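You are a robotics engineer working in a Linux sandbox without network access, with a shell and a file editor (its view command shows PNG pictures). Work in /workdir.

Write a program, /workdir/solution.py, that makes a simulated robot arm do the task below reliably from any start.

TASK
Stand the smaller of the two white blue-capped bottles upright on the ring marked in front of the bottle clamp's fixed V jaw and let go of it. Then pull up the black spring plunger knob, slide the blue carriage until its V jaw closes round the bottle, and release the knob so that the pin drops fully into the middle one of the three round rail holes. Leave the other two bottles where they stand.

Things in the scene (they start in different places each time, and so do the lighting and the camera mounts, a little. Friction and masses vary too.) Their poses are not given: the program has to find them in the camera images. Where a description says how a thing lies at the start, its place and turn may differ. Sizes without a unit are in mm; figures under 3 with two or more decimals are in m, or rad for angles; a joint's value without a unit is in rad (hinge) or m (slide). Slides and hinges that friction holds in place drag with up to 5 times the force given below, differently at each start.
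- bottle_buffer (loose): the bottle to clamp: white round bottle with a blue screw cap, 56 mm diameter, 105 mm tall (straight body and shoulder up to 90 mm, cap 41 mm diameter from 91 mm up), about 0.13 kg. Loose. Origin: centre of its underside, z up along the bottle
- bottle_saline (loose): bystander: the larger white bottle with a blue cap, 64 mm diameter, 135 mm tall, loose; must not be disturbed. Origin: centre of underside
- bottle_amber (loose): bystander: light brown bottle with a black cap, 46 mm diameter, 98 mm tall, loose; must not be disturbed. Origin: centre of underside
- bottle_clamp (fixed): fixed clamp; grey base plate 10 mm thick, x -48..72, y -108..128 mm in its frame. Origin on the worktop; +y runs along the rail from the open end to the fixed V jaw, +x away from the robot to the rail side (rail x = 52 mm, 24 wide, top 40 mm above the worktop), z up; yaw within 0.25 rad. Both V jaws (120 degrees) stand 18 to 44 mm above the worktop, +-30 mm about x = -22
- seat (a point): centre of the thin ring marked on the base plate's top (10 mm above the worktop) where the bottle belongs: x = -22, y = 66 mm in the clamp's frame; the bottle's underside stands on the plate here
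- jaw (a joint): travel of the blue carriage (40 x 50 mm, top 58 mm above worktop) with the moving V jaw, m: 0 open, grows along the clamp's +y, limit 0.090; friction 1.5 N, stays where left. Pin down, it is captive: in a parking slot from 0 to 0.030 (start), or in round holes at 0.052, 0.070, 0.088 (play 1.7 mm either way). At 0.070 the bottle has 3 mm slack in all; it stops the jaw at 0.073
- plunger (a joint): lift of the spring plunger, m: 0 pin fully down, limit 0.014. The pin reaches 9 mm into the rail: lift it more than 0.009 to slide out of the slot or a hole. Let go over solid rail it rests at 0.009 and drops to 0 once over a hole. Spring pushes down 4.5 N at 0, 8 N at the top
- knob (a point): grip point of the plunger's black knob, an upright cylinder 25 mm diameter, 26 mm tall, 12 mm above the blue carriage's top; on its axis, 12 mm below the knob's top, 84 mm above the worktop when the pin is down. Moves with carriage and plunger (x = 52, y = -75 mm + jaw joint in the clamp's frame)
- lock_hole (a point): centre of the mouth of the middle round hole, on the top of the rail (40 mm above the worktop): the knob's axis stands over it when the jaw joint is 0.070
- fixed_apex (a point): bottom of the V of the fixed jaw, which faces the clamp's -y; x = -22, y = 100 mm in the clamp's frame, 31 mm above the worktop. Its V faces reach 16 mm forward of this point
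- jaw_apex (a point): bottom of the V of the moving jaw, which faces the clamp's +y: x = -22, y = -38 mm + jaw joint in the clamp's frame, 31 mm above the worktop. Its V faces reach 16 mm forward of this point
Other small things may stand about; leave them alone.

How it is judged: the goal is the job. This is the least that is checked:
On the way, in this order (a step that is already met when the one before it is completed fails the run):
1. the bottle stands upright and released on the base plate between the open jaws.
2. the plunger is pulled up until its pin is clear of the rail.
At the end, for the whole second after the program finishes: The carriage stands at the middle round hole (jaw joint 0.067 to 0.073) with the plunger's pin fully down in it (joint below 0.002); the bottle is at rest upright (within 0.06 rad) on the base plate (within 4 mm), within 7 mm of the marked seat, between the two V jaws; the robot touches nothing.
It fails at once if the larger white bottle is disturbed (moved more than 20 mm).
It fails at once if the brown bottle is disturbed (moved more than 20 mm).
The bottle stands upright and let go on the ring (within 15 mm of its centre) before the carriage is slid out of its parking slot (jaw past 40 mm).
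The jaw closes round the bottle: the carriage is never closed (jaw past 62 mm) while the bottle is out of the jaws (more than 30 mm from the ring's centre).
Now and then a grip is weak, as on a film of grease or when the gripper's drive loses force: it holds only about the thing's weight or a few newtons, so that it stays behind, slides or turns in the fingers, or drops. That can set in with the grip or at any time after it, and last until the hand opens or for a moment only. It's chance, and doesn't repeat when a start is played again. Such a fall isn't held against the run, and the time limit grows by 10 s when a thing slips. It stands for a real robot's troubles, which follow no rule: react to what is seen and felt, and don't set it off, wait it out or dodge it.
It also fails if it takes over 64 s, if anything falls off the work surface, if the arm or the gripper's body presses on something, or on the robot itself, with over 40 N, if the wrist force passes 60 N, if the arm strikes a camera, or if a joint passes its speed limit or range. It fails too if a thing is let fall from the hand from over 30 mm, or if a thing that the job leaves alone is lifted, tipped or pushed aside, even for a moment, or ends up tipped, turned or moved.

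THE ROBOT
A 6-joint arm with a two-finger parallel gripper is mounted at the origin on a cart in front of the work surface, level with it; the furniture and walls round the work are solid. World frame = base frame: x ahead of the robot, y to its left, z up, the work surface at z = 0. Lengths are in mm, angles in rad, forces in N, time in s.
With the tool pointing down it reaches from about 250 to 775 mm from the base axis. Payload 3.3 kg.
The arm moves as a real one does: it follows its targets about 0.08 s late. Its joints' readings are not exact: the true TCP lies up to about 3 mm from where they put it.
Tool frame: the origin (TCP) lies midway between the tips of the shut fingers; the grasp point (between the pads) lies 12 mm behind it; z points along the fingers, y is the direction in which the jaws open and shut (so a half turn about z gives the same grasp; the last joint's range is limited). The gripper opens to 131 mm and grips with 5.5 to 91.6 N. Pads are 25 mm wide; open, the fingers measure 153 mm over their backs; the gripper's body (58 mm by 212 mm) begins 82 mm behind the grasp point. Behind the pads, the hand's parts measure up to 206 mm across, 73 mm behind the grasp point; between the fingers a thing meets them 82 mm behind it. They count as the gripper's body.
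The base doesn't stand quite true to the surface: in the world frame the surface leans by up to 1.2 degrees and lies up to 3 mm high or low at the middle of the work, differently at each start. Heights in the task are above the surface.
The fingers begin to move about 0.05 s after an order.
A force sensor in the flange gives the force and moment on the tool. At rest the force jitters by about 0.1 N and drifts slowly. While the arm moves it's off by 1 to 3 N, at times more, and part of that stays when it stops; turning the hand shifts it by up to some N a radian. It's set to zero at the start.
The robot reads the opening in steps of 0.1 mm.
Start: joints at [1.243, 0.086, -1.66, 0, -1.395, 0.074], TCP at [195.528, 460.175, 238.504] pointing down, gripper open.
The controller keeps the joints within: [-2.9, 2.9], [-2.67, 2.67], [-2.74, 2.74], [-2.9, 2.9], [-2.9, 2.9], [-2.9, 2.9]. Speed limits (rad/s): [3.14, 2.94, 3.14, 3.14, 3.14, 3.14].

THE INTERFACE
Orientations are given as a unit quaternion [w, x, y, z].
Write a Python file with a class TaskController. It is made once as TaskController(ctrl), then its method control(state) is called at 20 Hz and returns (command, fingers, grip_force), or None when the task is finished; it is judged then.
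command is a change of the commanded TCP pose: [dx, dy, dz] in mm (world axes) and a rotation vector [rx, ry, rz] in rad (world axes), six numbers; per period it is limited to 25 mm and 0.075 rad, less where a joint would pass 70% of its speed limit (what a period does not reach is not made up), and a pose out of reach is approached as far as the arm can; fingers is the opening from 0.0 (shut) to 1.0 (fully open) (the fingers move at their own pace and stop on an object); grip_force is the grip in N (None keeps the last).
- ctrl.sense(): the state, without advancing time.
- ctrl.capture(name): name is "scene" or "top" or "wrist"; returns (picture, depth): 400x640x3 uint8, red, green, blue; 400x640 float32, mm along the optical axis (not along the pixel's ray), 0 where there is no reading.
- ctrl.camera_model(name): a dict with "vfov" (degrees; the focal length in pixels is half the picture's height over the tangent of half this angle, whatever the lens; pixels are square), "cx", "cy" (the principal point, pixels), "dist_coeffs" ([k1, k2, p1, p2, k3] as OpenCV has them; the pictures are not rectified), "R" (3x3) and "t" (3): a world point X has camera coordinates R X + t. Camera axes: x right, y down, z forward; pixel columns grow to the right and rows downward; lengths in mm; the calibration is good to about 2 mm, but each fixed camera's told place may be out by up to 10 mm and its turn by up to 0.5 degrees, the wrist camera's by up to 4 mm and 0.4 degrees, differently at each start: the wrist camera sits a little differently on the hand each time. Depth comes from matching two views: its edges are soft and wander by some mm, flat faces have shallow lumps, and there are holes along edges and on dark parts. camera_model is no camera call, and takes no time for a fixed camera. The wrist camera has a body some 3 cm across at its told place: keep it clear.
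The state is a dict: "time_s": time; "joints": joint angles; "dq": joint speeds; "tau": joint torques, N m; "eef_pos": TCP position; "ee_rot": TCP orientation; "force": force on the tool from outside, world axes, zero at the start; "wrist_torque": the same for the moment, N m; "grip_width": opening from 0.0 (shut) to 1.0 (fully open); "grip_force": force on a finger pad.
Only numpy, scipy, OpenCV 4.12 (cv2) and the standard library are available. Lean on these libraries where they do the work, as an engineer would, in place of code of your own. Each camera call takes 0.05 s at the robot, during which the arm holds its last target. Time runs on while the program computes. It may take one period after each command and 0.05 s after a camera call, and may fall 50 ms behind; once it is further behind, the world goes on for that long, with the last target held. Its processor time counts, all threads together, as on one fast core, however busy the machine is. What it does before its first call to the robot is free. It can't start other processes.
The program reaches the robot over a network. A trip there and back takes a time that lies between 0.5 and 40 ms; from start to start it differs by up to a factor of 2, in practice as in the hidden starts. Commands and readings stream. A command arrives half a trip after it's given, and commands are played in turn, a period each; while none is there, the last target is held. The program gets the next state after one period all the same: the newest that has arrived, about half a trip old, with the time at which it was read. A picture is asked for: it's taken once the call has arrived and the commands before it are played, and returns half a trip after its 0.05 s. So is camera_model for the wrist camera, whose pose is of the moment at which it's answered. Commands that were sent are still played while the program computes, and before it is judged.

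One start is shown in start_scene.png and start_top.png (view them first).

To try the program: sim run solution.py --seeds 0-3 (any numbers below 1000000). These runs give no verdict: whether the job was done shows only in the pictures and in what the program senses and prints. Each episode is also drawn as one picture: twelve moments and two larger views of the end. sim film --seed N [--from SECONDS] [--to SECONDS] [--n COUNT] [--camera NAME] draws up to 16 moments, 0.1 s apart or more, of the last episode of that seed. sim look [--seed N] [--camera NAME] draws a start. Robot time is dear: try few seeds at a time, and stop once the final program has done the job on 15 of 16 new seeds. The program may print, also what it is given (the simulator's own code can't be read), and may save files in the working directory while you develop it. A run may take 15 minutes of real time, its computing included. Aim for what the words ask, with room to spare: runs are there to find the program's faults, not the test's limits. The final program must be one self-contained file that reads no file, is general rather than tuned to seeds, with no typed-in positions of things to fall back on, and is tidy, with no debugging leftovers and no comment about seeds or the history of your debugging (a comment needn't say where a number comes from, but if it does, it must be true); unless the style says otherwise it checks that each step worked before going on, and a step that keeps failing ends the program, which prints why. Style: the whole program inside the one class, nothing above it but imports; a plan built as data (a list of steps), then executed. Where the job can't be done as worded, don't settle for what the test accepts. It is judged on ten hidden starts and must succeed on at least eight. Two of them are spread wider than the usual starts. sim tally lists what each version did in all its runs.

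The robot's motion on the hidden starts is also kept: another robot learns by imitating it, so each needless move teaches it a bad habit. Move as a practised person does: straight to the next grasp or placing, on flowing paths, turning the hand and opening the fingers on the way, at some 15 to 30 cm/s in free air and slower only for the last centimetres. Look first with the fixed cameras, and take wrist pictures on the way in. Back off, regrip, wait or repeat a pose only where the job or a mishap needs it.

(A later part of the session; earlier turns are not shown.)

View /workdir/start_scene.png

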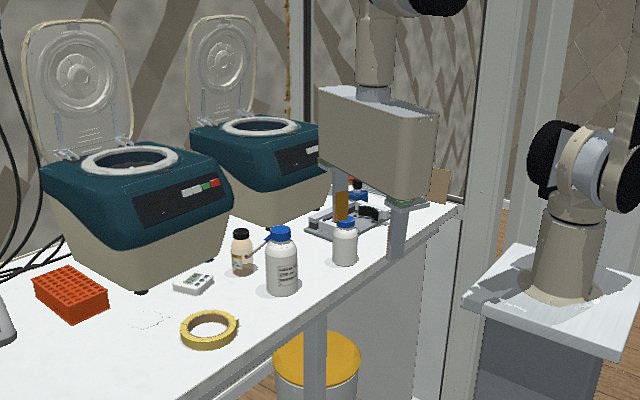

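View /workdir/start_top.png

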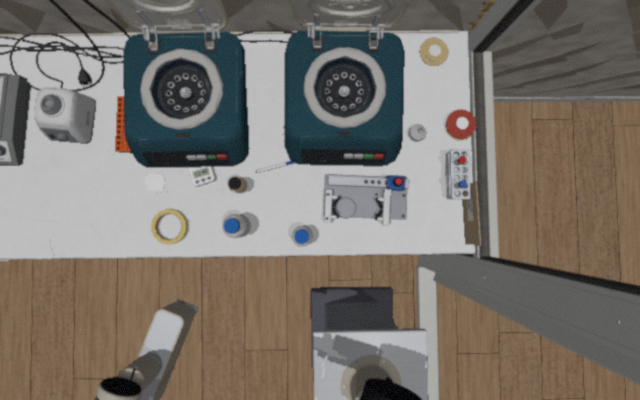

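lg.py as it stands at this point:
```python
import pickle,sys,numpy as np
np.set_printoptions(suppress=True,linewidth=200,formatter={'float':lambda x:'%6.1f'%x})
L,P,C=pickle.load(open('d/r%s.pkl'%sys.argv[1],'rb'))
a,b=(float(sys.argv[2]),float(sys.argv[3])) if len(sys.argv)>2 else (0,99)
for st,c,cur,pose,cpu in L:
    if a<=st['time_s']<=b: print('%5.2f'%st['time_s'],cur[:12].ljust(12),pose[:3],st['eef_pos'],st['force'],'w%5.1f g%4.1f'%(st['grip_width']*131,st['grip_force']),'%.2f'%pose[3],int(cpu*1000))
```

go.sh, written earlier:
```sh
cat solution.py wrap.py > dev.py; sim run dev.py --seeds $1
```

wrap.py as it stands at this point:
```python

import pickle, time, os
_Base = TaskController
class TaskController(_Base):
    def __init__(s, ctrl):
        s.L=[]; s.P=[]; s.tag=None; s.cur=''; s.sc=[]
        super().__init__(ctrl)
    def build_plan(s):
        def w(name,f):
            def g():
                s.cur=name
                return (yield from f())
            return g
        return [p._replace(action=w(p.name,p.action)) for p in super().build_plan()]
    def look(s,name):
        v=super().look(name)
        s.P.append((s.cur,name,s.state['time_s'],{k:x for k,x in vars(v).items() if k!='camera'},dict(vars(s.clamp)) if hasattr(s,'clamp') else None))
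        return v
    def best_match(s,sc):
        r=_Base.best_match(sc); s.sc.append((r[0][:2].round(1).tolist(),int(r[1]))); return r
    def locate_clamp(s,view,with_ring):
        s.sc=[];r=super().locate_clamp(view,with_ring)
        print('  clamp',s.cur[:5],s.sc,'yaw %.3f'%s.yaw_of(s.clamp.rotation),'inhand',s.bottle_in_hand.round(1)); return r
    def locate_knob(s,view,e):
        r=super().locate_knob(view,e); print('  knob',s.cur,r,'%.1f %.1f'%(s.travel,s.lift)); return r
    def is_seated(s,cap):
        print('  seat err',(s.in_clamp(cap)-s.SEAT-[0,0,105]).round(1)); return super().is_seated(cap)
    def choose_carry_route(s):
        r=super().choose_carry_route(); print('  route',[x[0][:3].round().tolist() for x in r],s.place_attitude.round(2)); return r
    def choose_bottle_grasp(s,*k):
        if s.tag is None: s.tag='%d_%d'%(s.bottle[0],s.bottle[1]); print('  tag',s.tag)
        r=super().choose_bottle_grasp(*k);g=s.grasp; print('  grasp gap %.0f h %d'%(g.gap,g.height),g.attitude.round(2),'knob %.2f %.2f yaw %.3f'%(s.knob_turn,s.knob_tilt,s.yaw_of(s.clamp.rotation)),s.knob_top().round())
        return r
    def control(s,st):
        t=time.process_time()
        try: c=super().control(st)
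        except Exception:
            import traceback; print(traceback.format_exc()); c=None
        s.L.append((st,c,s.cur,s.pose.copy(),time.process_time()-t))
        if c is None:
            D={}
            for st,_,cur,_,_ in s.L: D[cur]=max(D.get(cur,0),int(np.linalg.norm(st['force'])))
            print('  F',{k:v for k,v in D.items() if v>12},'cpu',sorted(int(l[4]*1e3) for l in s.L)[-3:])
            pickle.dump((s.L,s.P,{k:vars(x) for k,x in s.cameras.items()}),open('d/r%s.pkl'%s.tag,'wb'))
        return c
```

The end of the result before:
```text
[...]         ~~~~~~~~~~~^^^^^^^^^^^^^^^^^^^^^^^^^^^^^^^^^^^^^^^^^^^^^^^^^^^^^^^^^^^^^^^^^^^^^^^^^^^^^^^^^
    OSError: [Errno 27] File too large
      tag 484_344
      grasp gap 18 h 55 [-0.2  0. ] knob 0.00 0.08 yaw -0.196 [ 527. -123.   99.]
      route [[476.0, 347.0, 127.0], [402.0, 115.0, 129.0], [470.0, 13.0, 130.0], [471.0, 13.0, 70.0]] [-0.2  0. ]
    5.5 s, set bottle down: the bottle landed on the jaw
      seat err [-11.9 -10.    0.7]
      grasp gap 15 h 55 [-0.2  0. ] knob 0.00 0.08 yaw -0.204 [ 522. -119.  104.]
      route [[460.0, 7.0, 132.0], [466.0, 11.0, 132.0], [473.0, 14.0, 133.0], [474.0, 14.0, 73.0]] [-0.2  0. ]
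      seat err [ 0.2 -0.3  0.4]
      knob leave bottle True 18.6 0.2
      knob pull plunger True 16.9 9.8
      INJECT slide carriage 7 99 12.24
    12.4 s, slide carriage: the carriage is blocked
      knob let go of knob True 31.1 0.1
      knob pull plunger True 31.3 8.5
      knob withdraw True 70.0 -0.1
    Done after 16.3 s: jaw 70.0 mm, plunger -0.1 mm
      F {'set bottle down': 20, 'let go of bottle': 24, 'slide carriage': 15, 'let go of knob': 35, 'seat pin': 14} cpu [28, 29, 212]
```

```bash
cd /workdir; wc -l solution.py; sim film --seed 23 --from 4.3 --to 7.3 --n 16 --camera wrist;  sim film --seed 21 --from 4.4 --to 12 --n 16 --camera scene
```

```text
1083 solution.py
picture: /workdir/pics/part_0_23.png
picture: /workdir/pics/part_1_21.png
```

View /workdir/pics/part_0_23.png

View /workdir/pics/part_1_21.png

```bash
cd /workdir; grep -n "def \|# -----" solution.py | awk '{print $1,$3}' | tr '\n' ' '; ls -la d/r484*; python3 lg.py 547_232 4.4 13 | awk 'NR%4==1' | cut -c1-120
```

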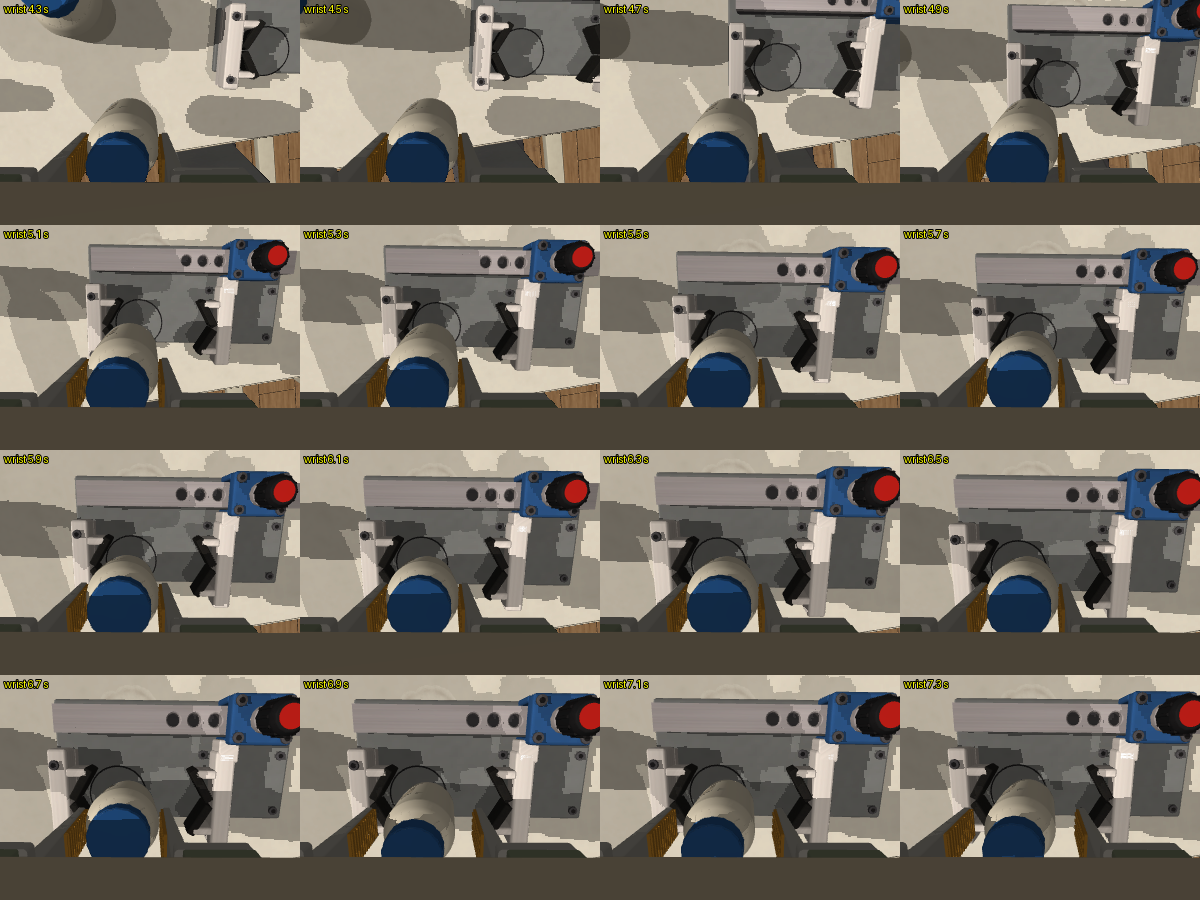

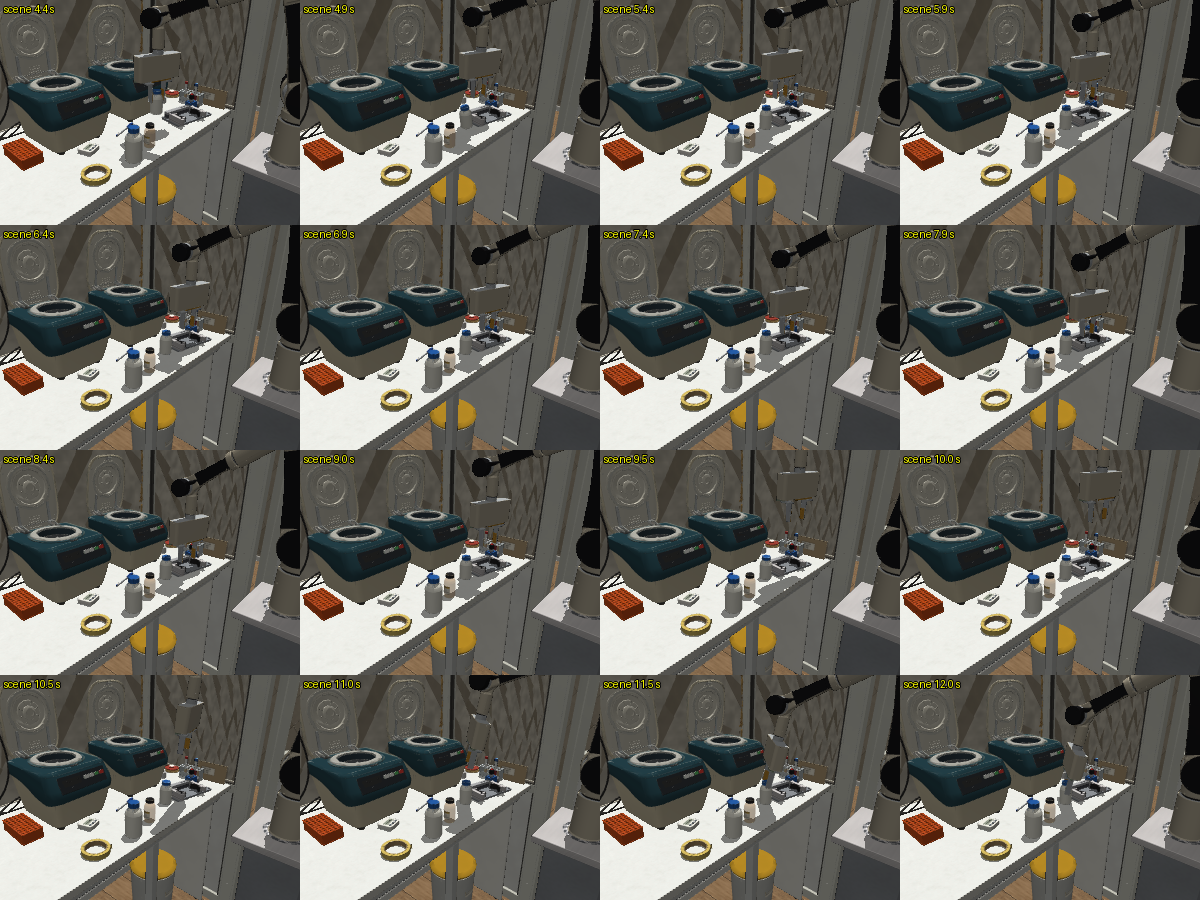

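```text
52: __init__(self, 59: control(self, 63: ------------------------------------------------------------------ 65: build_plan(self): 87: execute(self, 104: require(self, 108: start_up(self): 122: ------------------------------------------------------------------ 124: survey(self): 135: grasp_bottle(self): 153: carry_bottle(self): 169: set_bottle_down(self): 182: leave_bottle(self): 195: grasp_knob(self): 206: pull_plunger(self): 222: slide_carriage(self): 223: holding_pose(travel): 227: watch(): 247: seat_pin(self): 259: withdraw(self): 268: ------------------------------------------------------------------ 270: let_go_of_bottle(self): 285: find_bottle(self): 309: regrip_bottle(self): 315: stand_bottle_up(self): 330: let_go_of_knob(self): 340: ------------------------------------------------------------------ 342: sight_bottle(self, 350: grip_bottle(self, 355: lower_to_touch(self, 362: put_bottle_down(self, 373: look_down_on(self, 384: check_bottle_held(self): 388: is_seated(self, 392: is_locked(self): 395: ------------------------------------------------------------------ 398: frame(origin, 402: yaw_of(rotation): 406: above(self, 409: raised(self, 412: clamp_point(self, 415: in_clamp(self, 418: knob_top(self): 421: knob_yaw(self): 424: attitude(self, 427: bottle_base(self, 430: grasping_pose(self): 433: placing_pose(self, 438: ------------------------------------------------------------------ 440: record(self, 446: measured_pose(state): 449: width(self): 452: command(self, 463: trim_along(self, 471: update_trim(self): 486: stop_here(self): 492: brake(self): 503: hold(self, 507: rounded_path(self, 531: glide(self, 559: close_on(self, 571: open_to(self, 580: ------------------------------------------------------------------ 582: map_obstacles(self, 604: map_cells(points): 608: on_map(self, 611: height_of(self, 614: hand_outline(self, 616: box(xs, 627: reachable(self, 641: clearance(self, 650: poses_at(position, 653: sweep(self, 657: route_over(self, 670: choose_knob_attitude(self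): 680: choose_bottle_grasp(self, 701: choose_carry_route(self): 733: choose_free_spot(self, 753: choose_righting(self): 780: ------------------------------------------------------------------ 782: camera(self, 792: look(self, 814: pose_at(self, 823: fit_worktop(self, 842: to_worktop(view, 846: to_world(view, 850: colour_mask(view, 856: blobs(view, 867: ------------------------------------------------------------------ 869: find_small_bottle(self, 881: unmapped(self, 886: find_stray_cap(self, 894: find_standing_cap(self, 899: fit_fallen_bottle(self, 909: axis(fit): 912: misfit(fit): 926: measure_bottle_in_hand(self, 934: find_clamp(self, 948: misfit(yaw, 965: locate_cap(self, 968: locate_knob(self, 975: locate_disc(self, 1010: plan_view(self, 1028: best_match(scores): 1034: ring_scores(self, 1042: turn_to_ring(self, 1050: locate_holes(self, 1063: locate_clamp(self, 1065: pin(point, -rw-r--r-- 1 agent agent 67108864 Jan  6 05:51 d/r484_344.pkl
 4.41 carry bottle [ 507.7  114.9  142.8] [ 519.1  154.3  142.7] [  -1.0   -1.6   -1.9] w 55.0 g14.0 -0.25 0
 4.61 carry bottle [ 490.4   61.8  143.4] [ 502.7  101.2  142.9] [  -0.8   -0.0    0.8] w 55.9 g 0.0 -0.23 0
 4.81 let go of bo [ 483.3   40.2  143.7] [ 486.6   49.7  144.0] [  -0.1   -4.9    1.2] w 57.1 g 0.0 -0.23 0
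 5.01 let go of bo [ 483.3   40.2  143.7] [ 484.2   39.9  144.1] [   0.0   -0.6    0.2] w 57.1 g 0.0 -0.23 0
 5.28 let go of bo [ 478.8   25.2  143.7] [ 482.8   39.5  142.3] [   0.4    0.1    0.3] w 57.1 g 0.0 -0.23 0
 5.48 let go of bo [ 470.2   -3.4  143.7] [ 475.3   19.5  139.4] [   0.7    1.3    0.5] w 57.1 g 0.0 -0.23 0
 5.68 let go of bo [ 466.1  -16.3  130.2] [ 468.9   -9.7  140.6] [   0.1   -1.4    1.5] w 57.1 g 0.0 -0.23 0
 5.88 let go of bo [ 465.8  -16.4  112.4] [ 467.4  -16.8  124.4] [   0.9   -1.6   -0.2] w 57.1 g 0.0 -0.23 0
 6.08 let go of bo [ 465.7  -16.4  107.5] [ 464.6  -16.7  110.1] [   0.1   -0.9    0.5] w 57.1 g 0.0 -0.23 0
 6.28 let go of bo [ 465.6  -16.4  102.5] [ 466.9  -15.5  106.7] [  -0.1   -1.2    0.4] w 57.1 g 0.0 -0.23 0
 6.48 let go of bo [ 465.5  -16.4   97.5] [ 465.5  -15.7  101.2] [   0.2   -1.3    0.4] w 57.1 g 0.0 -0.23 0
 6.68 let go of bo [ 465.5  -16.5   92.6] [ 465.5  -15.7   96.1] [  -0.1   -1.0    0.7] w 57.1 g 0.0 -0.23 0
 6.88 let go of bo [ 465.4  -16.5   87.6] [ 465.4  -15.7   91.1] [   0.6   -0.7    0.2] w 57.1 g 0.0 -0.23 0
 7.08 let go of bo [ 465.3  -16.5   82.7] [ 465.3  -16.6   86.1] [   0.1   -1.6   -0.3] w 57.1 g 0.0 -0.23 0
 7.28 let go of bo [ 465.2  -16.6   77.7] [ 465.2  -17.3   81.1] [   0.5   -1.1   -0.7] w 57.1 g 0.0 -0.23 0
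 7.48 let go of bo [ 465.1  -16.6   72.7] [ 465.1  -17.3   76.2] [   0.2   -1.3    0.2] w 57.1 g 0.0 -0.23 0
 7.68 let go of bo [ 465.0  -16.6   67.8] [ 465.0  -17.2   71.2] [   0.4   -0.8    0.5] w 57.1 g 0.0 -0.23 0
 7.88 let go of bo [ 464.9  -16.6   63.9] [ 465.0  -17.2   66.3] [   0.4   -0.7    0.2] w 57.1 g 0.0 -0.23 0
 8.08 let go of bo [ 464.8  -17.2   64.2] [ 464.7  -16.9   63.4] [   0.1   -1.3   -0.1] w 58.9 g 0.0 -0.23 0
 8.28 find bottle  [ 464.8  -17.2   64.2] [ 464.7  -16.9   63.4] [   0.0   -1.1    0.1] w 77.5 g 0.0 -0.23 0
 8.56 find bottle  [ 464.9  -17.1   73.1] [ 463.9  -16.9   63.6] [   0.7   -1.0   -0.1] w 78.0 g 0.0 -0.23 0
 8.76 find bottle  [ 465.7  -16.9  112.5] [ 462.9  -17.0   79.6] [   0.1   -0.8   -2.2] w 78.0 g 0.0 -0.23 0
 8.96 find bottle  [ 466.7  -16.6  168.0] [ 466.7  -16.9  126.7] [   0.5   -0.9   -1.0] w 78.0 g 0.0 -0.23 0
 9.16 find bottle  [ 464.0  -15.6  223.1] [ 467.9  -16.9  183.4] [   1.6    0.1    0.3] w 78.0 g 0.0 -0.23 0
 9.36 find bottle  [ 437.1  -10.3  259.2] [ 459.5  -15.6  236.0] [   1.2   -1.0    0.7] w 78.0 g 0.0 -0.23 0
 9.56 find bottle  [ 425.8   -8.1  270.0] [ 434.6   -9.7  268.1] [   0.5   -0.2    1.8] w 78.0 g 0.0 -0.23 0
 9.84 grasp bottle [ 427.0   -6.4  269.1] [ 424.0   -7.8  268.7] [   0.0   -1.0    0.2] w 78.0 g 0.0 -0.21 0
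10.04 grasp bottle [ 436.4    7.4  262.1] [ 426.3   -3.0  266.0] [   0.5   -1.3   -0.7] w 81.9 g 0.0 -0.09 0
10.24 grasp bottle [ 452.8   31.4  249.8] [ 439.8   14.5  258.2] [  -0.3   -2.8    1.4] w 82.0 g 0.0 0.13 0
10.44 grasp bottle [ 469.5   56.0  237.1] [ 457.1   36.9  246.3] [   0.7   -0.9    0.4] w 82.0 g 0.0 0.35 0
10.64 grasp bottle [ 485.5   79.5  217.9] [ 473.7   61.8  233.3] [   0.1    0.7    1.4] w 82.0 g 0.0 0.56 0
10.84 grasp bottle [ 498.1   98.5  182.7] [ 489.4   84.9  211.3] [   0.3    0.0    0.6] w 82.0 g 0.0 0.73 0
11.12 grasp bottle [ 501.3  104.5  137.0] [ 500.3  100.7  172.6] [   1.6   -0.5    2.1] w 82.0 g 0.0 0.78 0
11.32 grasp bottle [ 500.6  104.5   99.6] [ 500.4  104.0  125.5] [   0.8   -0.6   -0.8] w 82.0 g 0.0 0.78 0
11.53 grasp bottle [ 500.1  104.3   71.2] [ 499.6  104.1   92.3] [   0.0    1.3   -0.6] w 82.0 g 0.0 0.78 0
11.72 grasp bottle [ 499.9  104.2   57.0] [ 500.3  104.4   65.7] [   0.5    0.2   -0.8] w 82.0 g 0.0 0.78 0
11.93 grasp bottle [ 499.9  104.2   57.0] [ 499.4  104.4   56.6] [   0.6   -0.3    0.6] w 72.6 g 0.0 0.78 0
12.12 carry bottle [ 500.0  104.3   65.8] [ 499.6  104.5   56.6] [   0.1   -0.6    0.5] w 54.4 g14.0 0.78 0
12.32 carry bottle [ 500.7  104.5  103.3] [ 497.1  105.1   69.7] [   0.5   -0.3   -3.8] w 54.4 g14.0 0.78 0
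12.53 carry bottle [ 499.6   99.0  133.1] [ 502.7  106.0  112.4] [   0.1   -0.1   -0.8] w 54.4 g14.0 0.69 0
12.72 carry bottle [ 494.9   82.4  143.2] [ 502.5   97.0  139.5] [   1.5    0.4   -0.1] w 54.4 g14.0 0.44 0
12.93 carry bottle [ 489.3   63.8  143.6] [ 492.8   77.3  143.5] [   1.2   -0.7   -1.4] w 54.4 g14.0 0.19 0
```

```bash
cd /workdir; sed -i "s/pickle.dump((s.L,s.P,/pickle.dump((s.L,s.P[:11],/" wrap.py; rm d/r484*; sh go.sh 23; python3 lg.py 484_344 4.3 6.3 | cut -c1-120
```

```text
seed 23: ran (12.87 s, 0.18 s of it while the program computed)
   {'wrist_N': 19.32, 'joint_speed': 0.18}
      tag 483_344
      grasp gap 18 h 55 [-0.2  0. ] knob 0.00 0.08 yaw -0.196 [ 527. -123.   98.]
      route [[476.0, 347.0, 142.0], [473.0, 180.0, 143.0], [470.0, 13.0, 144.0], [471.0, 12.0, 69.0]] [-0.2  0. ]
      clamp carry [([0.0, 1.7], 48), ([-0.8, -0.3], 362)] yaw -0.204 inhand [ 0.9  1.2 53.6]
      clamp set b [([1.2, 0.7], 389)] yaw -0.201 inhand [ 0.3  1.6 53.5]
      clamp leave [([0.2, 0.0], 386)] yaw -0.201 inhand [ 0.3  1.6 53.5]
      seat err [0.  0.6 0.4]
      knob leave bottle True 18.4 0.2
      clamp pull  [([1.7, 1.5], 399)] yaw -0.201 inhand [ 0.3  1.6 53.5]
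      knob pull plunger True 16.7 9.8
      knob withdraw True 71.3 -0.0
    Done after 11.6 s: jaw 71.3 mm, plunger -0.0 mm
      F {'set bottle down': 22, 'slide carriage': 14, 'seat pin': 13} cpu [26, 35, 214]
1 run
Traceback (most recent call last):
  File "/workdir/lg.py", line 3, in <module>
    L,P,C=pickle.load(open('d/r%s.pkl'%sys.argv[1],'rb'))
                      ~~~~^^^^^^^^^^^^^^^^^^^^^^^^^^^^^^
FileNotFoundError: [Errno 2] No such file or directory: 'd/r484_344.pkl'
```

```bash
cd /workdir; cat > x.py <<'E'
_p=product
def product(*a):
    return [(70,-70,.7),(70,-105,.7)] if len(a)==3 else _p(*a)
_D=TaskController
class TaskController(_D):
    def map_obstacles(s,v):
        super().map_obstacles(v); s.edge_distance+=10
E
sh go.sh 23 x.py | tee o.txt; python3 lg.py $(grep tag o.txt | awk '{print $2}') 4.3 6.3 | cut -c1-120
```

```text
seed 23: ran (14.77 s, 0.21 s of it while the program computed)
   {'wrist_N': 24.62, 'joint_speed': 0.23}
      tag 484_344
      grasp gap 18 h 55 [-0.2  0. ] knob 0.00 0.08 yaw -0.196 [ 527. -123.   99.]
      route [[476.0, 347.0, 127.0], [402.0, 115.0, 129.0], [470.0, 13.0, 130.0], [471.0, 13.0, 70.0]] [-0.2  0. ]
      clamp carry [([0.5, 0.7], 63), ([-16.2, 5.2], 130)] yaw -0.196 inhand [ 0.4  1.2 53.6]
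      clamp set b [([15.7, -4.7], 387)] yaw -0.204 inhand [ 0.2  1.4 53.6]
    5.5 s, set bottle down: the bottle landed on the jaw
      seat err [-10.3 -11.4   0.8]
      grasp gap 15 h 55 [-0.2  0. ] knob 0.00 0.08 yaw -0.204 [ 522. -119.  104.]
    7.5 s, carry bottle: there is no free way to the clamp
      seat err [-10.4 -12.    0.7]
      grasp gap 15 h 55 [-0.2  0. ] knob 0.00 0.08 yaw -0.204 [ 522. -119.  104.]
    8.8 s, carry bottle: there is no free way to the clamp
      seat err [-10.4 -12.1   0.7]
      grasp gap 15 h 55 [-0.2  0. ] knob 0.00 0.08 yaw -0.204 [ 522. -119.  104.]
    10.1 s, carry bottle: there is no free way to the clamp
      seat err [-11.4 -13.    0.7]
      grasp gap 15 h 55 [-0.2  0. ] knob 0.00 0.08 yaw -0.204 [ 522. -119.  104.]
    12.2 s, carry bottle: there is no free way to the clamp
      seat err [-11.2 -13.2   0.7]
      grasp gap 15 h 55 [-0.2  0. ] knob 0.00 0.08 yaw -0.204 [ 522. -119.  104.]
    13.4 s, carry bottle: there is no free way to the clamp
    Giving up: 'carry bottle' keeps failing (there is no free way to the clamp)
      F {'let go of bottle': 28} cpu [23, 25, 199]
1 run
 4.30 carry bottle [ 418.9  148.8  129.1] [ 426.8  188.1  129.0] [  -1.9   -4.7   -2.4] w 54.4 g14.0 -0.20 0
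 4.35 carry bottle [ 418.1  135.0  129.2] [ 423.7  174.5  129.1] [  -2.7   -4.4   -1.5] w 54.4 g14.0 -0.20 0
 4.40 carry bottle [ 418.3  121.2  129.3] [ 421.3  160.9  129.3] [  -2.7   -4.6   -1.7] w 54.4 g14.0 -0.20 0
 4.45 carry bottle [ 419.7  107.5  129.4] [ 419.7  147.1  129.5] [  -3.7   -4.4   -2.1] w 54.4 g14.0 -0.20 0
 4.50 carry bottle [ 422.5   94.0  129.5] [ 419.0  133.4  129.6] [  -3.0   -3.9   -0.3] w 54.4 g14.0 -0.20 0
 4.55 carry bottle [ 427.0   81.0  129.6] [ 419.3  119.7  129.8] [  -2.6   -3.8   -0.8] w 54.4 g14.0 -0.20 0
 4.60 carry bottle [ 433.1   68.8  129.7] [ 420.9  106.0  129.9] [  -2.8   -3.2   -2.6] w 54.4 g14.0 -0.20 0
 4.65 carry bottle [ 440.0   58.1  129.8] [ 423.9   92.6  130.0] [  -0.8   -2.7   -1.0] w 54.4 g14.0 -0.20 0
 4.70 carry bottle [ 445.8   48.7  129.8] [ 427.3   79.4  129.9] [  -2.2   -4.0   -2.1] w 54.4 g14.0 -0.20 25
 4.82 carry bottle [ 450.1   40.3  129.9] [ 438.1   58.5  129.7] [  -0.7   -3.9   -1.1] w 54.4 g14.0 -0.20 0
 4.87 carry bottle [ 453.0   32.9  130.0] [ 441.0   54.6  129.4] [  -3.7   -1.0   -1.3] w 54.4 g14.0 -0.20 0
 4.92 carry bottle [ 454.9   26.8  129.6] [ 444.8   48.2  129.2] [  -3.4   -3.4   -0.9] w 54.4 g14.0 -0.20 0
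 4.97 carry bottle [ 456.2   22.6  127.9] [ 448.9   40.4  129.1] [  -0.9   -3.9   -1.0] w 54.4 g14.0 -0.20 0
 5.02 carry bottle [ 456.8   20.5  124.9] [ 452.1   33.2  129.1] [  -0.2   -3.6    0.2] w 54.4 g14.0 -0.20 0
 5.07 carry bottle [ 456.9   20.1  120.4] [ 454.5   27.3  128.4] [  -1.6   -4.4    0.5] w 54.4 g14.0 -0.20 0
 5.12 carry bottle [ 456.9   20.1  115.3] [ 456.3   23.2  126.7] [  -2.4   -4.6   -0.2] w 54.4 g14.0 -0.20 0
 5.17 set bottle d [ 458.0   19.6  110.2] [ 458.2   21.4  124.3] [  -2.1   -4.9   -0.7] w 54.4 g14.0 -0.20 23
 5.28 set bottle d [ 461.3   18.1  106.2] [ 458.6   21.2  116.1] [  -2.1   -3.7   -1.4] w 54.4 g14.0 -0.20 0
 5.33 set bottle d [ 465.6   16.3  103.4] [ 458.0   21.1  113.2] [  -3.1   -3.5   -0.6] w 54.4 g14.0 -0.20 0
 5.38 set bottle d [ 469.8   14.5  100.9] [ 459.6   20.4  109.5] [  -1.4   -3.1   -0.1] w 54.4 g14.0 -0.20 0
 5.43 set bottle d [ 472.1   13.7   97.1] [ 461.2   18.7  104.5] [  -2.1   -4.4   -2.0] w 54.4 g14.0 -0.20 0
 5.48 let go of bo [ 464.8   16.5  101.0] [ 464.8   16.5  101.0] [  -0.1   -9.1   15.7] w 54.5 g14.2 -0.20 0
 5.53 let go of bo [ 464.8   16.5  101.0] [ 469.6   14.8   98.9] [   3.4   -7.7   15.5] w 54.5 g14.3 -0.20 0
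 5.58 let go of bo [ 464.8   16.5  101.0] [ 470.8   14.5   98.1] [  -0.2   -7.6   12.2] w 54.6 g14.2 -0.20 0
 5.63 let go of bo [ 464.8   16.5  101.0] [ 469.8   14.7   99.0] [  -1.4   -4.0    2.2] w 54.5 g14.0 -0.20 0
 5.68 let go of bo [ 464.7   15.5  101.0] [ 468.4   14.7   99.6] [  -1.5   -3.1    1.0] w 54.5 g14.0 -0.20 17
 5.80 let go of bo [ 464.6   12.7  101.0] [ 466.7   14.9  100.0] [  -0.7   -4.0    0.0] w 54.5 g14.0 -0.20 0
 5.85 let go of bo [ 464.5    8.2  100.1] [ 466.3   14.9  100.2] [  -0.8   -4.0   -0.5] w 54.5 g13.9 -0.20 0
 5.90 let go of bo [ 464.5    4.8   97.1] [ 465.7   14.8  100.3] [  -1.1   -2.4   -0.5] w 54.5 g13.9 -0.20 0
 5.95 let go of bo [ 464.5    3.4   91.8] [ 465.2   13.0  100.1] [  -2.9   -2.4   -0.4] w 54.5 g13.9 -0.20 0
 6.00 let go of bo [ 464.6    3.3   86.0] [ 463.9    9.6   99.1] [  -2.3   -4.2   -0.1] w 54.5 g13.9 -0.20 0
 6.05 let go of bo [ 464.7    3.3   81.8] [ 463.3    6.6   97.1] [  -3.4   -5.0    0.6] w 54.5 g13.9 -0.20 0
 6.10 let go of bo [ 464.7    3.3   79.4] [ 464.3    5.1   93.3] [  -2.5   -4.4    0.5] w 54.5 g13.9 -0.20 0
 6.15 let go of bo [ 464.7    3.3   78.2] [ 464.8    4.4   88.0] [  -1.2   -4.3   -0.1] w 54.5 g13.9 -0.20 0
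 6.20 let go of bo [ 464.8    3.3   76.9] [ 464.3    4.1   83.1] [  -1.1   -4.1   -1.4] w 54.5 g13.9 -0.20 0
 6.25 let go of bo [ 464.8    3.2   75.7] [ 463.6    3.7   79.6] [  -2.3   -4.1   -1.9] w 54.5 g13.9 -0.20 0
 6.30 let go of bo [ 464.8    3.2   74.5] [ 463.5    3.5   77.7] [  -2.3   -4.0   -1.9] w 54.5 g13.9 -0.20 0
```

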